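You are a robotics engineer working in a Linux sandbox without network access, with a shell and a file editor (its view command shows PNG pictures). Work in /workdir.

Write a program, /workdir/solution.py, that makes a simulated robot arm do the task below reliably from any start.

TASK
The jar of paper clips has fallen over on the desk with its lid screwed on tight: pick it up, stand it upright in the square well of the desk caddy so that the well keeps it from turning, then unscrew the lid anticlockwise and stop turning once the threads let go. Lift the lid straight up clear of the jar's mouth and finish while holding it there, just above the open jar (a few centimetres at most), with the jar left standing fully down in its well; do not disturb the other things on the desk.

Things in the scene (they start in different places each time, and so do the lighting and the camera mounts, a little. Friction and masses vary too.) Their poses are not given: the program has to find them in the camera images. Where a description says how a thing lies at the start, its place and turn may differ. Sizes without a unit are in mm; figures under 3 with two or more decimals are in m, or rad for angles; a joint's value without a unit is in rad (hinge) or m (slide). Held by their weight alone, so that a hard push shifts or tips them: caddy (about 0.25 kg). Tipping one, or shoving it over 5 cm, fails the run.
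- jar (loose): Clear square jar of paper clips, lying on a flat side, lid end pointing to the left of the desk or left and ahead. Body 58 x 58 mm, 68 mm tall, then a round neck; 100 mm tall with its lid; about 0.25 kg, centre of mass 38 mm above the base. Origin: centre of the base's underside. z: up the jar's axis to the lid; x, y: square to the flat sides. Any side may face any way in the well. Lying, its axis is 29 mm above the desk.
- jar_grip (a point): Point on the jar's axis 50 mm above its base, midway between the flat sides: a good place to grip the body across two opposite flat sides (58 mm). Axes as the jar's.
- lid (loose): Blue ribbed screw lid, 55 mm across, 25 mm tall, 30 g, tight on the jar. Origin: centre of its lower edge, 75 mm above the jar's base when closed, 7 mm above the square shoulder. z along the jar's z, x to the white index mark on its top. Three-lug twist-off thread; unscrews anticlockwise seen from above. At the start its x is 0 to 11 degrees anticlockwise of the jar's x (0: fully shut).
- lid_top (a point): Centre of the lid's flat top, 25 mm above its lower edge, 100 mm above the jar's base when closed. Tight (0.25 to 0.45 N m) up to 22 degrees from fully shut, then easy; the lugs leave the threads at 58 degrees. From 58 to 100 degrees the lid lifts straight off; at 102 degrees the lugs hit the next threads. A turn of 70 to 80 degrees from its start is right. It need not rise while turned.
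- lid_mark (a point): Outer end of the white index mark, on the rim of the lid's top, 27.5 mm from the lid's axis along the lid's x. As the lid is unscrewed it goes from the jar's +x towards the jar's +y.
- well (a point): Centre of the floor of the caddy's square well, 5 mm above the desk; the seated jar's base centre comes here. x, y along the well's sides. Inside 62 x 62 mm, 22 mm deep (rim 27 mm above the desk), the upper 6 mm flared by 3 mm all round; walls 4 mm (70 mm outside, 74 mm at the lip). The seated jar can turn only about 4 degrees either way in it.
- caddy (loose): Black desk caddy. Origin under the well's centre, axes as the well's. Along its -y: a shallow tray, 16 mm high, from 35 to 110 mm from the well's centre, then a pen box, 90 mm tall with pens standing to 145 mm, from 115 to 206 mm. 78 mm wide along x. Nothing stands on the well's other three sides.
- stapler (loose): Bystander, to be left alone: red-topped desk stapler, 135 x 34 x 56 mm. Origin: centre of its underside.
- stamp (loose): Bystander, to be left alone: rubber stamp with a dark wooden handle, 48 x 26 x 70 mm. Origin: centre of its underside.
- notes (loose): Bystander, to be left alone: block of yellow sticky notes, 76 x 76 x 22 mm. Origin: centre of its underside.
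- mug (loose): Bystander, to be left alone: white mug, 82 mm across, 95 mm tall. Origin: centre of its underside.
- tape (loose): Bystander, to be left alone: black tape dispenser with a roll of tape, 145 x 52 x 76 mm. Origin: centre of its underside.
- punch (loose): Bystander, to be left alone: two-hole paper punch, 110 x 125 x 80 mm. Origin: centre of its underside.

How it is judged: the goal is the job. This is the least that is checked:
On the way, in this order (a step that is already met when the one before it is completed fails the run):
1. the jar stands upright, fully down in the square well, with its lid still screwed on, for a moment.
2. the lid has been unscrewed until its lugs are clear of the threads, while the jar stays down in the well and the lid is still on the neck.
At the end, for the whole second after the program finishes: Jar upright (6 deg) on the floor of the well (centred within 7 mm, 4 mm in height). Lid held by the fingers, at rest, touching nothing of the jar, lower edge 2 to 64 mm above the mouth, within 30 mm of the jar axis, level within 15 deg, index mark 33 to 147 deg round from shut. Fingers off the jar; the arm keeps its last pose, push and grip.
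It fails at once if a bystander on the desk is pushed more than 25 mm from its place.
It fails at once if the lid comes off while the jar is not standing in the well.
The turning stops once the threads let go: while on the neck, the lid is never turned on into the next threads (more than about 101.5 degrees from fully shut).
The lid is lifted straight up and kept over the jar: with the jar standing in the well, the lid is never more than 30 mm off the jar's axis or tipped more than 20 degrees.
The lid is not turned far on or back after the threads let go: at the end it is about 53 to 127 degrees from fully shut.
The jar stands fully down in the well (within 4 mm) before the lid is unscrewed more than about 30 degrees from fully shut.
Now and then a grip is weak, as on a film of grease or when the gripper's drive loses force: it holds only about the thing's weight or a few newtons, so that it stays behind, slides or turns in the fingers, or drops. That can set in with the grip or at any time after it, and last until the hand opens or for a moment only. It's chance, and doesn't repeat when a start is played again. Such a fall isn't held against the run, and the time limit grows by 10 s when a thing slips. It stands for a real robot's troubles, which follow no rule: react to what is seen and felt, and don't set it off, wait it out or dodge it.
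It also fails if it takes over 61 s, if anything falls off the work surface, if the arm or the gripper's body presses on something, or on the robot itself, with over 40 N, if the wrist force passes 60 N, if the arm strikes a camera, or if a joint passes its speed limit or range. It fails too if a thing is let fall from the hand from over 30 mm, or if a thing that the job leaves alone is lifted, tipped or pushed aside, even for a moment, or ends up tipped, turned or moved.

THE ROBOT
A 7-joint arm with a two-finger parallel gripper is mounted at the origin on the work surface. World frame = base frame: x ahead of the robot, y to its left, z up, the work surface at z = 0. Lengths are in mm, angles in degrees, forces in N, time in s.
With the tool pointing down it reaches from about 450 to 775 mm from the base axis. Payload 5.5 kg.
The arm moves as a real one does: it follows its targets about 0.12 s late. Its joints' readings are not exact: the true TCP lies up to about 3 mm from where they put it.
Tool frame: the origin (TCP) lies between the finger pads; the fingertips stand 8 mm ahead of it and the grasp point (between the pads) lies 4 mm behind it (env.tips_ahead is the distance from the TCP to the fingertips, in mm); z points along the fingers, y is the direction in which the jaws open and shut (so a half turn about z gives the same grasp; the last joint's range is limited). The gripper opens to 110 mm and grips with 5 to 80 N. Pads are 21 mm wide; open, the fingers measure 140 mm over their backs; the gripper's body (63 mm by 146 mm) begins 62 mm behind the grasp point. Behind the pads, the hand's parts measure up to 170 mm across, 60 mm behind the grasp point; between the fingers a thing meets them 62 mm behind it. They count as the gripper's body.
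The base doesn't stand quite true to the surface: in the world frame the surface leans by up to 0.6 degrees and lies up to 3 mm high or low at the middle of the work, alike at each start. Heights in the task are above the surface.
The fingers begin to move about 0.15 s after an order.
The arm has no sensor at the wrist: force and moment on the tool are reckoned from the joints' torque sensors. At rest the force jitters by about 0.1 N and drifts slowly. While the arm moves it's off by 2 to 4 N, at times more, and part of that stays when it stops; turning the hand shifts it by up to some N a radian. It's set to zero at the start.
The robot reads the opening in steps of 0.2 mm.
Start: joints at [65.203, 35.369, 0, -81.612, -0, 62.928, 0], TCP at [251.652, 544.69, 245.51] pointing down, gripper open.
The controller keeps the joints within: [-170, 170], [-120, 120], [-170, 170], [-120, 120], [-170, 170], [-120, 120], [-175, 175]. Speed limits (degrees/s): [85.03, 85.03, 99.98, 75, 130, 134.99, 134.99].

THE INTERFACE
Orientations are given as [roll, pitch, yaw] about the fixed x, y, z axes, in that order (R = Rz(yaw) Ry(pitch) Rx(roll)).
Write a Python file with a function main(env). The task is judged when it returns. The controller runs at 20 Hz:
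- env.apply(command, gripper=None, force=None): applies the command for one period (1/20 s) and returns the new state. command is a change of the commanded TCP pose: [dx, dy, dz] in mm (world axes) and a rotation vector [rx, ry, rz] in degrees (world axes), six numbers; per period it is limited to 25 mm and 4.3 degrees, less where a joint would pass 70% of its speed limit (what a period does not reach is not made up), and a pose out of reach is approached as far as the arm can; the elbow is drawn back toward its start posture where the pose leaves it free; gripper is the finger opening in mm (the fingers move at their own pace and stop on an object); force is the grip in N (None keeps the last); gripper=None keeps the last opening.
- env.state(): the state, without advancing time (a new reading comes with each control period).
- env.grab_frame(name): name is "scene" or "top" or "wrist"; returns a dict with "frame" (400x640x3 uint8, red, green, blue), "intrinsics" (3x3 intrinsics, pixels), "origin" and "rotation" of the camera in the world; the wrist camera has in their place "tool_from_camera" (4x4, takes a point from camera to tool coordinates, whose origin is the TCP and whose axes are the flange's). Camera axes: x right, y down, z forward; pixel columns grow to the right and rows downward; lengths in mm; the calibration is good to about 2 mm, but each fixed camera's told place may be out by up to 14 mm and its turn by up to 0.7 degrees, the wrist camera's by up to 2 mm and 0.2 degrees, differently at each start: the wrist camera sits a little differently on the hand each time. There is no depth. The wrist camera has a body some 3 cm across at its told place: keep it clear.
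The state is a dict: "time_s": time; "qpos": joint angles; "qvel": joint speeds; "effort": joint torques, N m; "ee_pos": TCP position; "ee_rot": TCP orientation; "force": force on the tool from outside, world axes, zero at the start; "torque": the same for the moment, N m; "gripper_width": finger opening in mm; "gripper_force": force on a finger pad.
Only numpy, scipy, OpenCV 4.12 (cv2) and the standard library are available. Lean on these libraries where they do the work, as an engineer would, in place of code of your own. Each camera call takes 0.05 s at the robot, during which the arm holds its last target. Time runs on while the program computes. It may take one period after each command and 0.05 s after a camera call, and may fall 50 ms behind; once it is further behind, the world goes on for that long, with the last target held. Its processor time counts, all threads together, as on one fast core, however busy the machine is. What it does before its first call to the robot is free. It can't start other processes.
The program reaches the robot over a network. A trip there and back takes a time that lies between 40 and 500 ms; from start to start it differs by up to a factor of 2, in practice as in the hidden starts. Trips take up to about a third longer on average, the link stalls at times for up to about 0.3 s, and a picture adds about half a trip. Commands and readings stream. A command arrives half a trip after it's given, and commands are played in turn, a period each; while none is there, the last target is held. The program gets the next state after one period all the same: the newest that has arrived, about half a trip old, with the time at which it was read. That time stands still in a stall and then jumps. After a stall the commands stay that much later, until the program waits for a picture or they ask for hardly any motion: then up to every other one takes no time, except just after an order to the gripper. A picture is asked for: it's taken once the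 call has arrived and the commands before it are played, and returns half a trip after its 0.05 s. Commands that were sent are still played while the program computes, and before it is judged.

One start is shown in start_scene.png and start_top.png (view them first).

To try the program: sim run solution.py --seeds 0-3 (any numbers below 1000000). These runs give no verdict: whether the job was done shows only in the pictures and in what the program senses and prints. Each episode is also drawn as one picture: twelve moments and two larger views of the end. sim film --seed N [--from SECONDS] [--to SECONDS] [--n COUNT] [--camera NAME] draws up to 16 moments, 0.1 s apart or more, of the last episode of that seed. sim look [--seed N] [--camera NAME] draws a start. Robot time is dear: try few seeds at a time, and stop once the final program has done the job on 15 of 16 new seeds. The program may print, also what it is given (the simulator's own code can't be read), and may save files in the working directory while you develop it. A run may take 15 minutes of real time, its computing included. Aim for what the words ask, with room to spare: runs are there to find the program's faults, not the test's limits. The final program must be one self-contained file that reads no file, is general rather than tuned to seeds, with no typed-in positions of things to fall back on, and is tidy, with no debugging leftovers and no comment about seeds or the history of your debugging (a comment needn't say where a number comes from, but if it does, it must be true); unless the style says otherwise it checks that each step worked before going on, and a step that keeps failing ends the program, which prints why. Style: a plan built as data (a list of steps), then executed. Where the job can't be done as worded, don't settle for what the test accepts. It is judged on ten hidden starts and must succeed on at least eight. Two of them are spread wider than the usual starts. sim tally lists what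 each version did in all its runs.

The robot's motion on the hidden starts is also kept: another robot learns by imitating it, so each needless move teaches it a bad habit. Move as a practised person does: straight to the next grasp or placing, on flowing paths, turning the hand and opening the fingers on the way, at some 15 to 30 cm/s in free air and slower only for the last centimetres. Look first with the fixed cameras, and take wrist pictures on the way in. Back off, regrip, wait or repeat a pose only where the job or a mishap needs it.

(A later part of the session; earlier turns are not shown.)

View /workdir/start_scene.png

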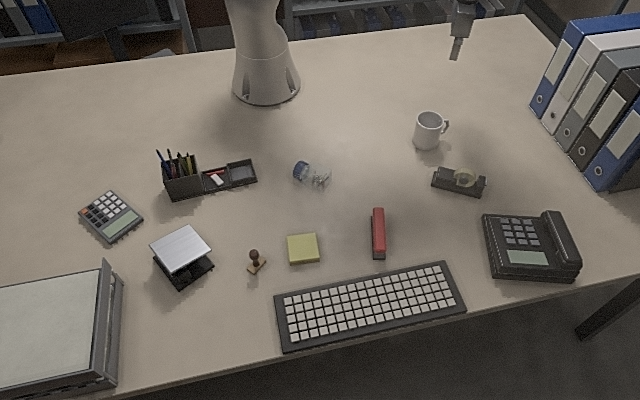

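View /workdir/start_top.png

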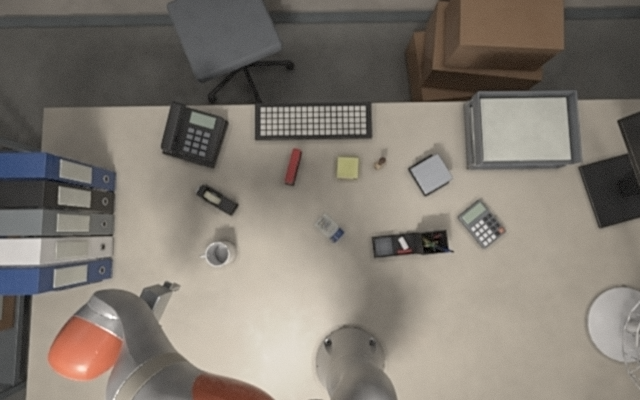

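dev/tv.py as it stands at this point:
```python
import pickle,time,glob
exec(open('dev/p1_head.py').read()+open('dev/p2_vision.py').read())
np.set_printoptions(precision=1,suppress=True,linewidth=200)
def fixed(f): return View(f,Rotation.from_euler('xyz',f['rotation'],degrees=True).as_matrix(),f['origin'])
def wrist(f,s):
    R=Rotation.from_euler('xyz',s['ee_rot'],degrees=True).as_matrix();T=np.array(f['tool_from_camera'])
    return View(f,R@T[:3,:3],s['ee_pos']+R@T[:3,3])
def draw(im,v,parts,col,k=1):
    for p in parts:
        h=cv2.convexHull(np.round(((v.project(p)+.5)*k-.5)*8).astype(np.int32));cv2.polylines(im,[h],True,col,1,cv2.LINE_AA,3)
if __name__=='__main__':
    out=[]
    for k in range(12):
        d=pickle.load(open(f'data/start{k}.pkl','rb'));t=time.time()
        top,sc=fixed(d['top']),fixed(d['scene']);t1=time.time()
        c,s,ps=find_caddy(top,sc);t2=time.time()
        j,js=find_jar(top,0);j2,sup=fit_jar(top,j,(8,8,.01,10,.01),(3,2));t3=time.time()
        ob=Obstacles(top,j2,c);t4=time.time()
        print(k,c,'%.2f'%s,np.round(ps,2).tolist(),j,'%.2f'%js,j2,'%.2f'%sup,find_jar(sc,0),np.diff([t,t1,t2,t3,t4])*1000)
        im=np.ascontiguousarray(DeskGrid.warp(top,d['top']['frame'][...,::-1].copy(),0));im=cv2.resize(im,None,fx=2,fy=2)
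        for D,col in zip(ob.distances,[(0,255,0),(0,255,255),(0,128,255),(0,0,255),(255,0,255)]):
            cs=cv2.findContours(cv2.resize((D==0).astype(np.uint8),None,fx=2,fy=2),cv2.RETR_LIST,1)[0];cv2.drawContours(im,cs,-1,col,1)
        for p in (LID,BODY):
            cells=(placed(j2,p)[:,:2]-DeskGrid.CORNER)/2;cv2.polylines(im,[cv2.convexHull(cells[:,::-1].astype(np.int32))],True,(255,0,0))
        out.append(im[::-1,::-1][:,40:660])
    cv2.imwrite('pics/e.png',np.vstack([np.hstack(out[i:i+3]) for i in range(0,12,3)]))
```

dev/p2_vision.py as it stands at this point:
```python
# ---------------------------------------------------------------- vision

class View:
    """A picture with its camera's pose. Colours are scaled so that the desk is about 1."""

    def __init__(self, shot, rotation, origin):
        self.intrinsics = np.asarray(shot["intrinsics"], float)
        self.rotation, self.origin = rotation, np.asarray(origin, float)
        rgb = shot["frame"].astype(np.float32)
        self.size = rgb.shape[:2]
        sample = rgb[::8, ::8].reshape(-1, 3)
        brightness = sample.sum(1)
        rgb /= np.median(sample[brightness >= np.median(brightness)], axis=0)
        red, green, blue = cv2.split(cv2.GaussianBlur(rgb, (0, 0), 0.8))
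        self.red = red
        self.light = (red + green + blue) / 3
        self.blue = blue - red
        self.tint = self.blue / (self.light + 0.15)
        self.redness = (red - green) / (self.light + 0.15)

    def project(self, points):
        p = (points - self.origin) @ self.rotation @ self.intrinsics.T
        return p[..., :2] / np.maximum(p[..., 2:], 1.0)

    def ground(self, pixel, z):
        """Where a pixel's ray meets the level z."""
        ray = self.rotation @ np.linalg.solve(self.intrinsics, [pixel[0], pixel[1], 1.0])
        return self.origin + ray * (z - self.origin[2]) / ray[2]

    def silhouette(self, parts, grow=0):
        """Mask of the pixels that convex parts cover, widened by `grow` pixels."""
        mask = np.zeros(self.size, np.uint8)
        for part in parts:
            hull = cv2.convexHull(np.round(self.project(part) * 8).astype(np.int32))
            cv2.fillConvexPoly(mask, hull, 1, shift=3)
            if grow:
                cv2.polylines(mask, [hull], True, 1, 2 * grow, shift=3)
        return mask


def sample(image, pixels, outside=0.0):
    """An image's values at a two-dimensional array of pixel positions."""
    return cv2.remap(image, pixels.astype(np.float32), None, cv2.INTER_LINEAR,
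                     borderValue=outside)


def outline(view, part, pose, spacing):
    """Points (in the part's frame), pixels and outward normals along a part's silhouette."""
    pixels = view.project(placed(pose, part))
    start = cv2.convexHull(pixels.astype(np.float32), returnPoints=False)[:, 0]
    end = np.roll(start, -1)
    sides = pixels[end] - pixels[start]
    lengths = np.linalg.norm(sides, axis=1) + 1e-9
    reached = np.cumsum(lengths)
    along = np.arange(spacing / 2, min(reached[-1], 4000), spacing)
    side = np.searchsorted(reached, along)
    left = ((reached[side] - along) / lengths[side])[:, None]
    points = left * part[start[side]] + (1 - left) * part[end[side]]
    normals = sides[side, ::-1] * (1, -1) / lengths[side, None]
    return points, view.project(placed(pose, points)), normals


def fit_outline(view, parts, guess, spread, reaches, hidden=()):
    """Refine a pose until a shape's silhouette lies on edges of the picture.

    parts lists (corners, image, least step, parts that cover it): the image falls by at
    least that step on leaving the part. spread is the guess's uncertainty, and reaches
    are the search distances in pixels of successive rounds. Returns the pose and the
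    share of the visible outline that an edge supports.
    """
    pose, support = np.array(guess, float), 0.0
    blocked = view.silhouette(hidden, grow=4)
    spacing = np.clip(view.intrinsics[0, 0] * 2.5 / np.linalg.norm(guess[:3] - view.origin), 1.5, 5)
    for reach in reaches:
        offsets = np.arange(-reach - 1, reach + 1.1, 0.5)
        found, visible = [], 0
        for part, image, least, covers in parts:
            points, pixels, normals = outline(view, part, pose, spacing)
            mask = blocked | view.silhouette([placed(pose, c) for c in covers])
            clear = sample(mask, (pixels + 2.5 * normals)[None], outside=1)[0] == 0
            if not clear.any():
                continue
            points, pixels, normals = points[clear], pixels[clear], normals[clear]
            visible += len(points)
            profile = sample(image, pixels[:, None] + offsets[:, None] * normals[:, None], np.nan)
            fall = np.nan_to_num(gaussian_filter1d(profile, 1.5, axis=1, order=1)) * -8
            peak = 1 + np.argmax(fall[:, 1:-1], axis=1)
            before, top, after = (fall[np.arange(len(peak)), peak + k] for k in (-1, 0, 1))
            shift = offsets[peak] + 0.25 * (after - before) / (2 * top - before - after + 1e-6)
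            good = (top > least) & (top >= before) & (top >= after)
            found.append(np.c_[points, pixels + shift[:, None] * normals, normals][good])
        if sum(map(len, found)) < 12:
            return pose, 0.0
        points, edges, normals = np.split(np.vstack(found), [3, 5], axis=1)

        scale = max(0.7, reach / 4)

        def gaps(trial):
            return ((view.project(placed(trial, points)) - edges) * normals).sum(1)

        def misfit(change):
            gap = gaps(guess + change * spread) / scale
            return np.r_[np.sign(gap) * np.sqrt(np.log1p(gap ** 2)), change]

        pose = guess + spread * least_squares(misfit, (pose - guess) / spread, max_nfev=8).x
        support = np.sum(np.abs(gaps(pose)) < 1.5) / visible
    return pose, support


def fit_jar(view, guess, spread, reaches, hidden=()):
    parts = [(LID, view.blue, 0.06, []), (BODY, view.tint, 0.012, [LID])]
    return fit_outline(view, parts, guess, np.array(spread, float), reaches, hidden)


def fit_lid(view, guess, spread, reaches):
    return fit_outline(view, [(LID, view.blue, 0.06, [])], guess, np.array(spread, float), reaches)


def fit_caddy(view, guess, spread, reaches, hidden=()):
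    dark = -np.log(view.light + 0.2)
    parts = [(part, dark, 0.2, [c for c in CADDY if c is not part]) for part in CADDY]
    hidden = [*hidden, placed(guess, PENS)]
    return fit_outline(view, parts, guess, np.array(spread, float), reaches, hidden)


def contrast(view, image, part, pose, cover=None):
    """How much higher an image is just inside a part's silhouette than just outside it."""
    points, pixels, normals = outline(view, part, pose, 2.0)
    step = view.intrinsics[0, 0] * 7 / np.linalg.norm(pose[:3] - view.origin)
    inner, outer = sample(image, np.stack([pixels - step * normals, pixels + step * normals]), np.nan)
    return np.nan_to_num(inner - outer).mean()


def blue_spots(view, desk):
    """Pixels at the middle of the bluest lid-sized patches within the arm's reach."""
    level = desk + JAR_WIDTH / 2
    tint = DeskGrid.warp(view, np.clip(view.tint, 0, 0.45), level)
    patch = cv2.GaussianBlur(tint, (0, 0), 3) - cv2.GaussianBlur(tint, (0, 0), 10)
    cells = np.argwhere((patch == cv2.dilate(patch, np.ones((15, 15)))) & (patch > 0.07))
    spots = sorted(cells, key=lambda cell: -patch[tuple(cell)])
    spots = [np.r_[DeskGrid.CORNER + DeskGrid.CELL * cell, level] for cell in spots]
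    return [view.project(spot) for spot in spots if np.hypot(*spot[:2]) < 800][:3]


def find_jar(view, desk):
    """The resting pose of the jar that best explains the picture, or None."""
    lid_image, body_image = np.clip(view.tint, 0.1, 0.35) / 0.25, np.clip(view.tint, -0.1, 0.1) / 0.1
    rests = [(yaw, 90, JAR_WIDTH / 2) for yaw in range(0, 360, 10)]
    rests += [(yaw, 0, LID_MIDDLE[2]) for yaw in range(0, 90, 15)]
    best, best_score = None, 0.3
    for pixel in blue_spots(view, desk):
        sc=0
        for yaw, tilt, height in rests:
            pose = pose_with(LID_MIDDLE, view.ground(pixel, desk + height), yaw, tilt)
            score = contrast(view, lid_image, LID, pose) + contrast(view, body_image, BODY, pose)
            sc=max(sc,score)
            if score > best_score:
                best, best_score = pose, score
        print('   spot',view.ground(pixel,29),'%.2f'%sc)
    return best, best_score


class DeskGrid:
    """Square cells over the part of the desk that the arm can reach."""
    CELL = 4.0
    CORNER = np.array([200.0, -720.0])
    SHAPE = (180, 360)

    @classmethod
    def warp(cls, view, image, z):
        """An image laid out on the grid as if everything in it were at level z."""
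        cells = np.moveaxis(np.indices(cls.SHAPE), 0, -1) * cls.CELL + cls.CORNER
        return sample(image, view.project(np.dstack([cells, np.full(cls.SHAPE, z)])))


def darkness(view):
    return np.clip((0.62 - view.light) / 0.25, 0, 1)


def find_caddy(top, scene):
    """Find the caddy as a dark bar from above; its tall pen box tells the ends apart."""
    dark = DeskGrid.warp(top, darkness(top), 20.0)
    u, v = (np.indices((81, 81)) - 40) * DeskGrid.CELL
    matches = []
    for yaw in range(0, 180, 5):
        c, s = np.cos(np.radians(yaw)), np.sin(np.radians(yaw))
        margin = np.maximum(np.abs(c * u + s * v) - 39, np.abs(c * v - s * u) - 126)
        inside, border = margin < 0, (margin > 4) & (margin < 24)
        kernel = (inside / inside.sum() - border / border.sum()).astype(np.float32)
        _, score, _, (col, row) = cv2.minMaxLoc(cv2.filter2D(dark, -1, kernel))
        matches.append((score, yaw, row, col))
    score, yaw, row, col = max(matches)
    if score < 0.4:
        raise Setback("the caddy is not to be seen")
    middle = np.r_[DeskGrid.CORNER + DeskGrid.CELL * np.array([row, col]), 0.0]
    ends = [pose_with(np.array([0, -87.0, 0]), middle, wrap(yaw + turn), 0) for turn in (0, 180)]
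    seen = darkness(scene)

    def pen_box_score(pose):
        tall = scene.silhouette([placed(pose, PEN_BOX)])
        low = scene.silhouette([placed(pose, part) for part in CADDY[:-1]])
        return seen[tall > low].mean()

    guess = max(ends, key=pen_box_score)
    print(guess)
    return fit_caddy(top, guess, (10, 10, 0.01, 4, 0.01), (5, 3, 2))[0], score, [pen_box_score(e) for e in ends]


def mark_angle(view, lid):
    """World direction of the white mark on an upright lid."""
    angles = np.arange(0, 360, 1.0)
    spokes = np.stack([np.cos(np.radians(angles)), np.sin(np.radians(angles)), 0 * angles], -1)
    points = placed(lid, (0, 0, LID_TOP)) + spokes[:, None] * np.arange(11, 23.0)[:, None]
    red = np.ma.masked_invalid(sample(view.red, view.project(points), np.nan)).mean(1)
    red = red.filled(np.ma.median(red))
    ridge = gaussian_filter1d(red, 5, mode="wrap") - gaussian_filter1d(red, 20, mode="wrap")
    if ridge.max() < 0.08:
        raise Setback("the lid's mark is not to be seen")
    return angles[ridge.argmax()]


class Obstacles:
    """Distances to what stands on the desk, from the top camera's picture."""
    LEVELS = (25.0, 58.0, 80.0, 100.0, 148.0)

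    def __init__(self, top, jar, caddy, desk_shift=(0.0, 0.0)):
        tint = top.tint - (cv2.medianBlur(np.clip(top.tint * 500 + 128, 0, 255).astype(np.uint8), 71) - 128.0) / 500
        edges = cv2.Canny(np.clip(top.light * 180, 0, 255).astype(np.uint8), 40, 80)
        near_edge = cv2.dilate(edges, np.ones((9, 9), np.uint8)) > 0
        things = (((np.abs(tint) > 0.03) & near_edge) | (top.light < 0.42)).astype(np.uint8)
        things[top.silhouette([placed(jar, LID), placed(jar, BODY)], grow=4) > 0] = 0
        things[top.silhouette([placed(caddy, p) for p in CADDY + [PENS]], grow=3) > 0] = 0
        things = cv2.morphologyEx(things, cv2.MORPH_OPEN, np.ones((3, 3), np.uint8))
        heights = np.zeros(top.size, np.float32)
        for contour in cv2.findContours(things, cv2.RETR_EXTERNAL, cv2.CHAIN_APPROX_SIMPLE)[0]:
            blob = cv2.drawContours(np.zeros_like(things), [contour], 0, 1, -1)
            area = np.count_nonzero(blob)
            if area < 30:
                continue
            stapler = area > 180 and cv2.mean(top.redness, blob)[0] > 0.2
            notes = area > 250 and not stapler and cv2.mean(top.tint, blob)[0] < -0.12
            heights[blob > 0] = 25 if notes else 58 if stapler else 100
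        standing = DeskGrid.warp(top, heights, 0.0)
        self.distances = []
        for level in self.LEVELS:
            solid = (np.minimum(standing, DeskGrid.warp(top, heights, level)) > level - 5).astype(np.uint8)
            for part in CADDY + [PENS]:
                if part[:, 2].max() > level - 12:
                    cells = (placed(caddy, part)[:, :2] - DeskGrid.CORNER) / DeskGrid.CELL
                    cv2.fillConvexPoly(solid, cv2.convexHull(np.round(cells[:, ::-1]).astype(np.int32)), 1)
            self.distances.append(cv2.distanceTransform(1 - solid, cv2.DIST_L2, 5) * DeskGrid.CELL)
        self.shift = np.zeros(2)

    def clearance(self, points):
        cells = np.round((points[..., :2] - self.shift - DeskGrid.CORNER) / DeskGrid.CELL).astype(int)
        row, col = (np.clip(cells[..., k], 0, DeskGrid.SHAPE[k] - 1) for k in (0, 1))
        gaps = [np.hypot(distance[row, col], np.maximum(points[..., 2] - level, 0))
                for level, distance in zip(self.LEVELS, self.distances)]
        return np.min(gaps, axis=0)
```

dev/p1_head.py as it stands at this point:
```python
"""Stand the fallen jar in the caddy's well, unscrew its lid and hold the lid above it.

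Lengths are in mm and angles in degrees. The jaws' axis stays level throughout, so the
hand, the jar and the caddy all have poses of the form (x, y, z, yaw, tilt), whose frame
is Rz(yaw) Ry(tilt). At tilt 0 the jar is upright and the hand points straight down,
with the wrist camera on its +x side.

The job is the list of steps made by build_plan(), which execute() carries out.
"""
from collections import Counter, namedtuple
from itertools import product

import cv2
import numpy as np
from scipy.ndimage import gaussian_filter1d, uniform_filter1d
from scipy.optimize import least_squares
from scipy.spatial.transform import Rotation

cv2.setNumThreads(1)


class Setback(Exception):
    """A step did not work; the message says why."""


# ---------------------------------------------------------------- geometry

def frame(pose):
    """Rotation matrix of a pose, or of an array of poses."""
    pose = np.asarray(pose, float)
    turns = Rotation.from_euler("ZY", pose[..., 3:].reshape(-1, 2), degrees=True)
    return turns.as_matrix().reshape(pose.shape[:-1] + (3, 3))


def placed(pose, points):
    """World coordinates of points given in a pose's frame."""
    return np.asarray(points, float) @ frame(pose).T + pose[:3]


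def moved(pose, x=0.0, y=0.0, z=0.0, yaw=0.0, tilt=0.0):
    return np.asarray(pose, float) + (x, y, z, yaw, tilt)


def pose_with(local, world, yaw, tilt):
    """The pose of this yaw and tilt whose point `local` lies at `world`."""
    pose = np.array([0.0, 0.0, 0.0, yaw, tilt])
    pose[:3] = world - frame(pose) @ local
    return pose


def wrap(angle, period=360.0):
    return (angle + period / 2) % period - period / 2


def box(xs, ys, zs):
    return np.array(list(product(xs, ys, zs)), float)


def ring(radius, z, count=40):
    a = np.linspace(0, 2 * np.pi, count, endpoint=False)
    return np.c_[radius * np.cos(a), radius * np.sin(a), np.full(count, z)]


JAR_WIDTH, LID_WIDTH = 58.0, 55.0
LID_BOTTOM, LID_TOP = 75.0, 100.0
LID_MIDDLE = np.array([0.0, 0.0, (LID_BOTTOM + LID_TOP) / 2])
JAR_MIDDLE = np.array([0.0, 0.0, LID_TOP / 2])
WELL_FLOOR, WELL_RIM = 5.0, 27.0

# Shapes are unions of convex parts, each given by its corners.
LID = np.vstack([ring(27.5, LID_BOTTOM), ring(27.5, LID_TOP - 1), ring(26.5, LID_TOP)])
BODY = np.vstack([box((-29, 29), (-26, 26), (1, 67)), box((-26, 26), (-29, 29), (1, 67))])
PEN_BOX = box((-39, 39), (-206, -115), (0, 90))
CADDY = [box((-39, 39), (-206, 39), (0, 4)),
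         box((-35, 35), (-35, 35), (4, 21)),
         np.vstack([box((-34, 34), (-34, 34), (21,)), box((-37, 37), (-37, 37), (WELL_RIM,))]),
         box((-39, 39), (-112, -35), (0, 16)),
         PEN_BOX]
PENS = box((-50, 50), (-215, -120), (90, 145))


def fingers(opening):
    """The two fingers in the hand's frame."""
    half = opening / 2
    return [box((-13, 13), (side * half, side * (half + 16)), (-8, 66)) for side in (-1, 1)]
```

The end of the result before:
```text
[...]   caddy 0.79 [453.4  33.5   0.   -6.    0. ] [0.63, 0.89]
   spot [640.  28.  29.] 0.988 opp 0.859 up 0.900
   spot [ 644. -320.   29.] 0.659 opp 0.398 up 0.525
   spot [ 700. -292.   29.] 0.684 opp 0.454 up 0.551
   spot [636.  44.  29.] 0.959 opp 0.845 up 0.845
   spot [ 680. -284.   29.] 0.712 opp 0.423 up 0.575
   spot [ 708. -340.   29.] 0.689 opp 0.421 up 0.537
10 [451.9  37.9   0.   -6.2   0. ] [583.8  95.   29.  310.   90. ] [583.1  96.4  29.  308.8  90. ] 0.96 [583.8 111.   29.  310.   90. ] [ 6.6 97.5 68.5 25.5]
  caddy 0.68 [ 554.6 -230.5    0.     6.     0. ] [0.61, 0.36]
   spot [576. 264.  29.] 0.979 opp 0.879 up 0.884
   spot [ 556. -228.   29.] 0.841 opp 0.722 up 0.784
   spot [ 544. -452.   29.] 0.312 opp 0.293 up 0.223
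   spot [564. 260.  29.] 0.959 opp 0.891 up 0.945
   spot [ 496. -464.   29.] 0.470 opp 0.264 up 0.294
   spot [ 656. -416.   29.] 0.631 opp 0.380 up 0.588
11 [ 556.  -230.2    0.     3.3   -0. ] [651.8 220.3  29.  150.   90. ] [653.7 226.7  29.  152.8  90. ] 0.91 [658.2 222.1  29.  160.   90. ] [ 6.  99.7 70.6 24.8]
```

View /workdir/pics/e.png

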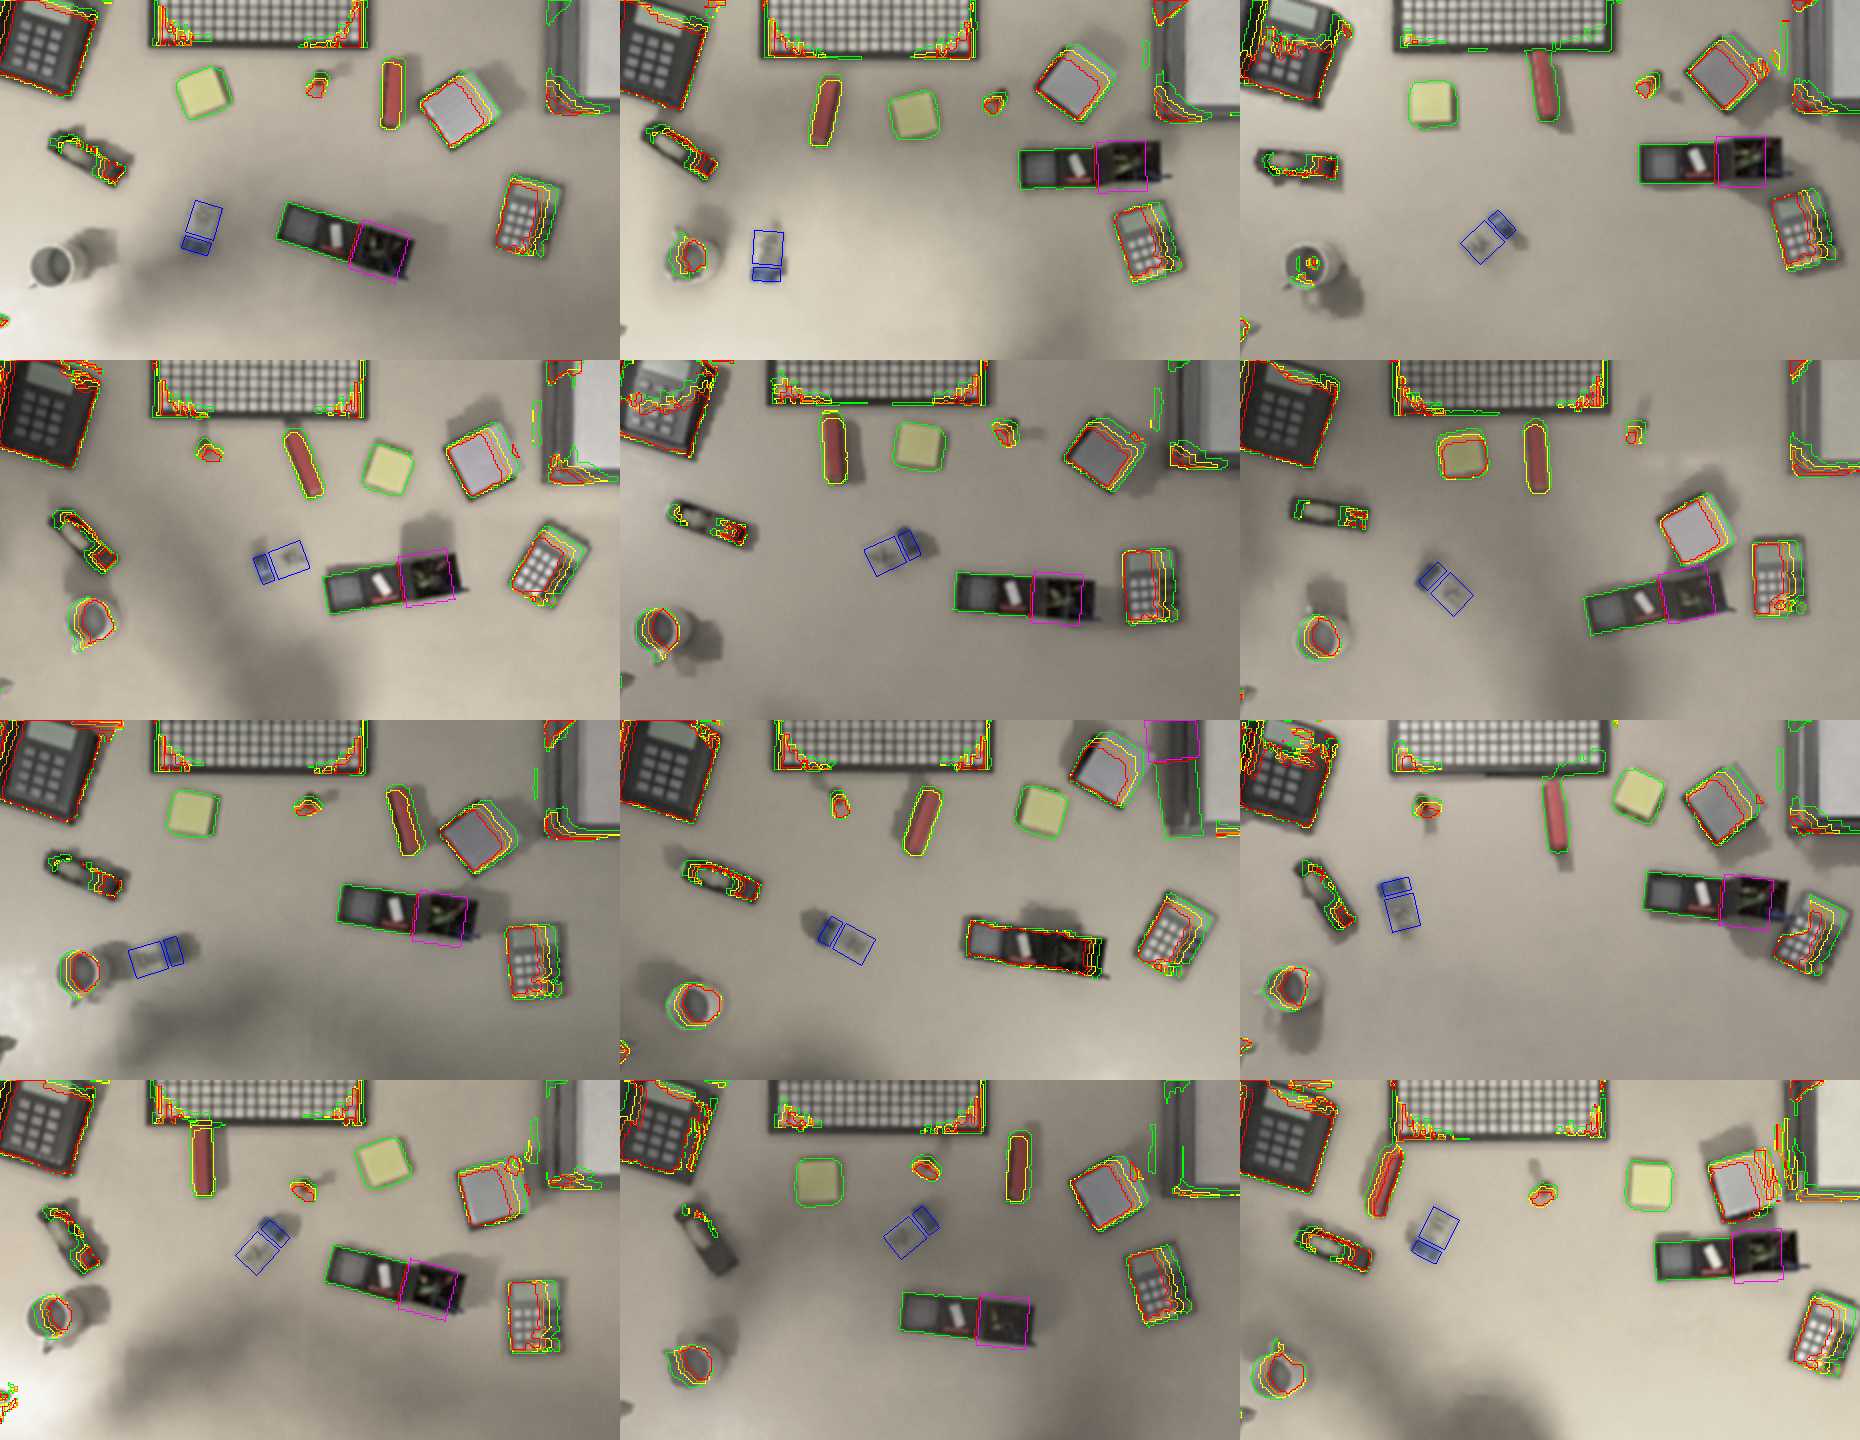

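```bash
cd /workdir; python3 - <<'E'
s=open('dev/p2_vision.py').read()
s=s.replace('''def darkness(view):
    return np.clip((0.72 - view.light) / 0.25, 0, 1)


''','')
s=s.replace('''        self.redness = (red - green) / (self.light + 0.15)
''','''        self.redness = (red - green) / (self.light + 0.15)
        span = int(min(130 * self.intrinsics[0, 0] / self.origin[2], 300) / 8) * 2 + 1
        small = cv2.resize(self.light, None, fx=0.25, fy=0.25, interpolation=cv2.INTER_AREA)
        bare = cv2.morphologyEx(np.clip(small, 0.6, 1.3), cv2.MORPH_CLOSE, np.ones((span, span)))
        self.dark = np.clip((0.72 - self.light / cv2.resize(bare, self.size[::-1])) / 0.2, 0, 1)
''')
s=s.replace("darkness(view)","view.dark").replace("darkness(top)","top.dark")
s=s.replace('''        seen = np.tanh(np.maximum(tint - np.median(tint), 0) / 0.2)
''','''        seen = np.tanh(np.maximum(tint - np.median(tint), 0) / 0.2)
        blueness = min(1.0, seen[29:36, 29:36].mean() / 0.7)
''').replace("            sc.append(score)\n","            score *= blueness\n            sc.append(score)\n").replace("print('   spot',spot,","print('   spot',spot,'%.2f'%seen[29:36, 29:36].mean(),")
a=s.index("    bars = []");b=s.index("def mark_angle")
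s=s[:a]+'''    yaws, scores = np.arange(0, 180, 6), []
    for c, s in zip(np.cos(np.radians(yaws)), np.sin(np.radians(yaws))):
        margin = np.maximum(np.abs(c * u + s * v) - 39, np.abs(c * v - s * u) - 130)
        inside, border = margin < 0, (margin > 4) & (margin < 24)
        kernel = inside / inside.sum() - border / border.sum()
        scores.append(cv2.filter2D(dark, -1, kernel.astype(np.float32)))
    bar, bar_yaw = np.max(scores, axis=0), yaws[np.argmax(scores, axis=0)]
    matches = []
    for cell, turn in product(peaks(bar, 0.4, 41)[:3], (0, 180)):
        guess = pose_with((0, -90, 0), DESK.point(cell, 0.0), wrap(bar_yaw[cell] + turn), 0)
        above, guess = match_caddy(top, guess, 40)
        matches.append((above + match_caddy(scene, guess, 48)[0], guess))
    print([(round(a,2),b[:2]) for a,b in matches])
    score, guess = max(matches, key=lambda match: match[0], default=(0, None))
    if score < 1.1:
        raise Setback("the caddy is not to be seen")
    return fit_caddy(top, guess, (5, 5, 0.01, 4, 0.01), (4, 3))[0]


def find_mug(top):
    """The mug's outline, from its rim: a ring that is brighter all round than its inside."""
    light = DESK.warp(top, np.log(top.light + 0.1), MUG_HEIGHT)
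    u, v = (np.indices((25, 25)) - 12) * DESK.cell
    radius, sector = np.hypot(u, v), np.floor(np.arctan2(v, u) * 4 / np.pi) % 8
    steps = []
    for k in range(8):
        rim, inside = ((np.abs(radius - r) < 3) & (sector == k) for r in (39, 30))
        steps.append(cv2.filter2D(light, -1, (rim / rim.sum() - inside / inside.sum()).astype(np.float32)))
    cells = peaks(np.sort(steps, axis=0)[:4].mean(0), 0.02, 21)[:2]
    print('mug',[(DESK.point(c,0),'%.3f'%np.sort(steps, axis=0)[:4].mean(0)[c]) for c in cells])
    return [ring(43, MUG_HEIGHT) + DESK.point(cell, 0.0) for cell in cells[:1]]


'''+s[b:]
s=s.replace('''def blue_spots''','''def peaks(image, least, span):
    """Cells of an image's local maxima above `least`, the highest first."""
    cells = np.argwhere((image == cv2.dilate(image, np.ones((span, span)))) & (image > least))
    return sorted(map(tuple, cells), key=lambda cell: -image[cell])


def blue_spots''')
a=s.index("    cells = np.argwhere((patch");b=s.index("    return [spot for spot")
s=s[:a]+"    spots = [DESK.point(cell, level) for cell in peaks(patch, 0.05, 15)]\n"+s[b:]
a=s.index("class Obstacles");b=s.index("    def clearance")
s=s[:a]+'''def height_picture(top, known):
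    """For each pixel, how tall the thing it shows may be; `known` parts are left out."""
    coded = np.clip(top.tint * 500 + 128, 0, 255).astype(np.uint8)
    tint = top.tint - (cv2.medianBlur(coded, 71) - 128.0) / 500
    edges = cv2.Canny(np.clip(top.light * 180, 0, 255).astype(np.uint8), 40, 80)
    near_edge = cv2.dilate(edges, np.ones((5, 5))) > 0
    things = (((np.abs(tint) > 0.03) & near_edge) | (top.dark > 0.7)).astype(np.uint8)
    things[top.silhouette(known, grow=4) > 0] = 0
    contours = cv2.findContours(things, cv2.RETR_EXTERNAL, cv2.CHAIN_APPROX_SIMPLE)[0]
    things = cv2.morphologyEx(cv2.drawContours(things, contours, -1, 1, -1), cv2.MORPH_OPEN, np.ones((3, 3)))
    heights = things * np.float32(80)
    for colour, height in ((tint < -0.1) & (top.redness < 0.03), 25), (top.redness > 0.25, 58):
        core = cv2.morphologyEx(colour.astype(np.uint8), cv2.MORPH_OPEN, np.ones((7, 7)))
        heights[cv2.dilate(core, np.ones((9, 9))) & things > 0] = height
    return heights


class Obstacles:
    """Distances to what stands on the desk, kept for a few heights."""
    LEVELS = (25.0, 58.0, 80.0, 97.0, 147.0)

    def __init__(self, top, jar, caddy):
        solids = [placed(caddy, part) for part in CADDY + [PENS]]
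        heights = height_picture(top, solids + [placed(jar, LID), placed(jar, BODY)])
        solids += find_mug(top)
        footing = DESK.warp(top, heights, 0.0)
        self.distances = []
        for level in self.LEVELS:
            taken = np.minimum(footing, DESK.warp(top, heights, level)) > level - 5
            taken |= DESK.cover([part for part in solids if part[:, 2].max() > level - 12]) > 0
            self.distances.append(cv2.distanceTransform(np.uint8(~taken), cv2.DIST_L2, 5) * DESK.cell)
        self.shift = np.zeros(2)

'''+s[b:]
open('dev/p2_vision.py','w').write(s)
E
sed -i 's/^WELL_FLOOR, WELL_RIM = 5.0, 27.0/&\nMUG_HEIGHT = 95.0/' dev/p1_head.py
python3 dev/tv.py
```

View /workdir/pics/e.png

```text
[(1.59, array([ 412.2, -129.6])), (1.89, array([467.8,  37.6])), (0.57, array([798., 636.])), (0.69, array([962., 612.])), (0.39, array([806., 476.])), (0.34, array([982., 480.]))]
   spot [428. 244.  29.] 0.91 0.982 opp 0.846 up 0.876
   spot [ 380. -148.   29.] 0.61 0.606 opp 0.605 up 0.543
   spot [464.  36.  29.] 0.50 0.601 opp 0.525 up 0.593
mug [(array([392., 500.,   0.]), '0.368'), (array([ 420., -132.,    0.]), '0.162')]
   spot [376. 256.  29.] 0.89 0.944 opp 0.837 up 0.925
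   spot [ 284. -144.   29.] 0.56 0.585 opp 0.577 up 0.498
   spot [452.  40.  29.] 0.48 0.530 opp 0.497 up 0.491
0 [466.1  38.8   0.  -17.6  -0. ] [514.2 228.8  29.  170.   90. ] [512.4 221.4  29.  162.9  90. ] 0.87 [474.2 236.8  29.  170.   90. ] [ 16.4 125.5  69.   47.9]
[(1.43, array([ 574.6, -202.5])), (1.18, array([ 593.4, -389.5])), (0.64, array([784. , 662.7])), (0.64, array([944. , 625.3])), (0.6, array([654.4, 567.8])), (0.49, array([849.6, 504.2]))]
   spot [368. 344.  29.] 0.92 0.934 opp 0.883 up 0.862
   spot [ 564. -416.   29.] 0.62 0.474 opp 0.336 up 0.281
   spot [ 576. -196.   29.] 0.52 0.633 opp 0.556 up 0.597
mug [(array([ 584., -372.,    0.]), '0.232'), (array([396., 476.,   0.]), '0.214')]
   spot [368. 328.  29.] 0.91 0.926 opp 0.839 up 0.890
   spot [ 528. -436.   29.] 0.83 0.722 opp 0.504 up 0.548
   spot [ 608. -216.   29.] 0.61 0.517 opp 0.431 up 0.497
1 [ 579.2 -198.9    0.     2.1   -0. ] [459.5 344.   29.  180.   90. ] [458.3 341.8  29.  176.8  90. ] 0.78 [467.5 324.   29.  180.   90. ] [  9.1 115.   68.5  48.1]
[(0.84, array([742.5, 637.4])), (0.79, array([921.5, 614.6])), (1.5, array([ 578.6, -202.5])), (1.24, array([ 597.4, -369.5])), (0.54, array([689.8, 532.6])), (0.51, array([890.2, 443.4]))]
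   spot [468. 116.  29.] 0.88 0.978 opp 0.888 up 0.884
   spot [ 572. -428.   29.] 0.57 0.366 opp 0.242 up 0.212
   spot [ 588. -196.   29.] 0.52 0.657 opp 0.579 up 0.630
mug [(array([396., 476.,   0.]), '0.317'), (array([ 592., -352.,    0.]), '0.182')]
   spot [464. 128.  29.] 0.97 0.978 opp 0.901 up 0.889
   spot [ 516. -408.   29.] 0.81 0.691 opp 0.446 up 0.504
   spot [ 604. -188.   29.] 0.59 0.630 opp 0.548 up 0.585
2 [ 590.1 -198.6    0.     0.9   -0. ] [415.8 183.   29.  310.   90. ] [411.5 179.6  29.  312.9  90. ] 0.88 [411.8 191.   29.  310.   90. ] [  7.2 111.2  68.3  48.7]
[(1.69, array([453.3, -52. ])), (1.37, array([ 490.7, -224. ])), (0.72, array([740. , 622.7])), (0.68, array([940. , 577.3])), (0.92, array([ 674., -484.])), (0.93, array([ 850., -484.]))]
   spot [504. 112.  29.] 0.87 0.981 opp 0.874 up 0.879
   spot [452. -48.  29.] 0.53 0.625 opp 0.533 up 0.608
   spot [ 460. -264.   29.] 0.46 0.394 opp 0.381 up 0.329
mug [(array([ 484., -220.,    0.]), '0.218'), (array([396., 432.,   0.]), '0.172')]
   spot [480. 116.  29.] 0.92 0.935 opp 0.813 up 0.821
   spot [ 668. -376.   29.] 0.59 0.578 opp 0.320 up 0.502
   spot [ 644. -312.   29.] 0.61 0.617 opp 0.362 up 0.575
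3 [452.9 -50.2   0.   10.    0. ] [529.9  29.8  29.  110.   90. ] [531.5  30.   29.  110.1  90. ] 0.93 [499.2  25.8  29.  100.   90. ] [  7.3 110.2  68.5  47.9]
[(1.53, array([ 438.6, -245.5])), (1.82, array([453.4, -74.5])), (0.5, array([786., 472.])), (0.42, array([966., 484.])), (0.65, array([758.5, 649.4])), (0.58, array([937.5, 598.6]))]
   spot [556.  64.  29.] 0.91 0.948 opp 0.859 up 0.871
   spot [ 412. -284.   29.] 0.61 0.436 opp 0.422 up 0.386
   spot [252. 716.  29.] 0.47 0.392 opp 0.316 up 0.311
mug [(array([384., 536.,   0.]), '0.337'), (array([ 440., -248.,    0.]), '0.186')]
   spot [536.  76.  29.] 0.97 0.944 opp 0.873 up 0.852
   spot [ 348. -264.   29.] 0.64 0.489 opp 0.474 up 0.424
   spot [448. -64.  29.] 0.54 0.544 opp 0.467 up 0.482
4 [452.5 -69.7   0.   -4.1   0. ] [512.2 139.8  29.  300.   90. ] [513.7 140.6  29.  294.5  90. ] 0.86 [506.1 158.2  29.  290.   90. ] [  7.4 110.5  68.4  48.5]
[(1.55, array([ 417.3, -100. ])), (1.22, array([ 454.7, -284. ])), (0.73, array([754.5, 637.4])), (0.72, array([925.5, 598.6]))]
   spot [484. 260.  29.] 0.81 0.967 opp 0.852 up 0.876
   spot [416. -96.  29.] 0.46 0.582 opp 0.509 up 0.561
mug [(array([368., 456.,   0.]), '0.184'), (array([596., 384.,   0.]), '0.145')]
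   spot [476. 268.  29.] 0.81 0.909 opp 0.767 up 0.735
   spot [ 400. -296.   29.] 0.63 0.362 opp 0.339 up 0.333
   spot [436. -96.  29.] 0.47 0.441 opp 0.383 up 0.378
5 [412.8 -93.9   0.   12.7   0. ] [427.8 189.   29.   50.   90. ] [427.  191.4  29.   46.   90. ] 0.72 [440.2 188.2  29.   60.   90. ] [  7.2 106.3  50.4  49. ]
[(1.34, array([ 522.6, -265.5])), (1.64, array([541.4, -82.5])), (0.64, array([788. , 638.7])), (0.61, array([952. , 577.3])), (0.51, array([786., 472.])), (0.46, array([966., 476.]))]
   spot [456. 292.  29.] 0.96 0.975 opp 0.876 up 0.864
   spot [ 488. -280.   29.] 0.74 0.606 opp 0.602 up 0.521
   spot [544. -80.  29.] 0.49 0.593 opp 0.502 up 0.562
mug [(array([416., 456.,   0.]), '0.370'), (array([612., 464.,   0.]), '0.188')]
   spot [452. 288.  29.] 0.98 0.973 opp 0.883 up 0.878
   spot [ 436. -292.   29.] 0.75 0.465 opp 0.382 up 0.434
   spot [556. -88.  29.] 0.56 0.591 opp 0.515 up 0.540
6 [546.5 -77.3   0.   -9.2  -0. ] [426.1 374.2  29.  290.   90. ] [430.1 375.4  29.  287.6  90. ] 0.93 [418.1 366.2  29.  290.   90. ] [  7.8 108.5  67.8  47.6]
[(1.11, array([ 702., -476.])), (1.03, array([ 882., -476.])), (1.4, array([ 454.6, -281.5])), (1.74, array([473.4, -90.5])), (0.69, array([796. , 638.7])), (0.64, array([960. , 601.3]))]
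   spot [492. 224.  29.] 0.92 0.968 opp 0.885 up 0.895
   spot [476. -88.  29.] 0.56 0.726 opp 0.653 up 0.730
mug [(array([ 460., -192.,    0.]), '0.209'), (array([ 448., -268.,    0.]), '0.182')]
   spot [500. 224.  29.] 0.88 0.942 opp 0.817 up 0.780
   spot [508. -88.  29.] 0.57 0.639 opp 0.578 up 0.581
7 [478.3 -79.1   0.   -9.1   0. ] [462.1 141.8  29.   70.   90. ] [454.6 142.7  29.   60.3  90. ] 0.88 [478.1 137.8  29.   70.   90. ] [  7.3 109.1  49.5  49.2]
[(1.29, array([ 550.6, -381.5])), (1.62, array([ 569.4, -210.5])), (0.77, array([744. , 654.7])), (0.76, array([920. , 613.3])), (0.57, array([ 680., -554.])), (0.52, array([ 680., -722.]))]
   spot [580. 332.  29.] 0.94 0.943 opp 0.845 up 0.877
   spot [ 524. -424.   29.] 0.79 0.599 opp 0.400 up 0.443
   spot [ 568. -208.   29.] 0.53 0.649 opp 0.553 up 0.603
mug [(array([524., 416.,   0.]), '0.198'), (array([388., 512.,   0.]), '0.188')]
   spot [568. 340.  29.] 0.97 0.972 opp 0.901 up 0.884
   spot [ 448. -416.   29.] 0.83 0.694 opp 0.411 up 0.537
   spot [ 568. -200.   29.] 0.56 0.526 opp 0.446 up 0.476
8 [ 573.  -208.3    0.    -7.4   -0. ] [497.8 298.1  29.   20.   90. ] [501.7 306.   29.   13.9  90. ] 0.70 [485.8 314.1  29.   20.   90. ] [  6.9 111.6  69.4  49.6]
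[(1.42, array([ 501.3, -228. ])), (1.71, array([538.7, -60. ])), (0.59, array([812. , 646.7])), (0.59, array([968. , 589.3])), (1.15, array([454.4, 440.2])), (1.2, array([629.6, 503.8]))]
   spot [620.  96.  29.] 0.93 0.976 opp 0.883 up 0.899
   spot [ 464. -256.   29.] 0.65 0.649 opp 0.639 up 0.567
   spot [540. -60.  29.] 0.46 0.542 opp 0.464 up 0.518
mug [(array([444., 512.,   0.]), '0.355'), (array([ 500., -200.,    0.]), '0.191')]
   spot [592. 100.  29.] 0.97 0.976 opp 0.890 up 0.880
   spot [ 388. -248.   29.] 0.75 0.652 opp 0.637 up 0.577
   spot [532. -56.  29.] 0.52 0.550 opp 0.487 up 0.498
9 [541.6 -56.3   0.  -15.   -0. ] [549.  148.2  29.  320.   90. ] [548.3 148.4  29.  317.5  90. ] 0.80 [525.  152.2  29.  320.   90. ] [  8.  114.9  69.8  52.5]
[(1.51, array([ 434.6, -137.5])), (1.78, array([453.4,  33.5])), (0.74, array([784. , 646.7])), (0.77, array([948. , 585.3])), (0.64, array([ 682., -472.])), (0.6, array([ 858., -476.]))]
   spot [640.  28.  29.] 0.90 0.988 opp 0.859 up 0.900
   spot [ 644. -320.   29.] 0.59 0.554 opp 0.335 up 0.442
   spot [ 700. -292.   29.] 0.60 0.588 opp 0.390 up 0.473
mug [(array([352., 468.,   0.]), '0.202'), (array([ 436., -140.,    0.]), '0.178')]
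   spot [636.  44.  29.] 0.93 0.959 opp 0.845 up 0.845
   spot [ 680. -284.   29.] 0.65 0.659 opp 0.391 up 0.531
   spot [ 708. -340.   29.] 0.64 0.626 opp 0.383 up 0.489
10 [451.9  37.9   0.   -6.2   0. ] [583.8  95.   29.  310.   90. ] [583.1  96.4  29.  308.8  90. ] 0.96 [583.8 111.   29.  310.   90. ] [  7.9 114.8  70.8  49.6]
[(1.34, array([ 554.6, -230.5])), (1.06, array([ 573.4, -401.5])), (0.86, array([ 686., -484.])), (0.86, array([ 858., -488.])), (0.67, array([742.5, 641.4])), (0.69, array([933.5, 606.6]))]
   spot [576. 264.  29.] 0.92 0.979 opp 0.879 up 0.884
   spot [ 556. -228.   29.] 0.56 0.673 opp 0.578 up 0.628
   spot [ 544. -452.   29.] 0.46 0.207 opp 0.195 up 0.148
mug [(array([ 564., -404.,    0.]), '0.212'), (array([556., 380.,   0.]), '0.170')]
   spot [564. 260.  29.] 0.97 0.959 opp 0.891 up 0.945
   spot [ 496. -464.   29.] 0.67 0.452 opp 0.253 up 0.282
   spot [ 656. -416.   29.] 0.52 0.472 opp 0.284 up 0.440
11 [ 555.9 -229.     0.     3.3   -0. ] [651.8 220.3  29.  150.   90. ] [653.7 226.7  29.  152.8  90. ] 0.91 [658.2 222.1  29.  160.   90. ] [  8.  116.7  68.9  50.1]
```

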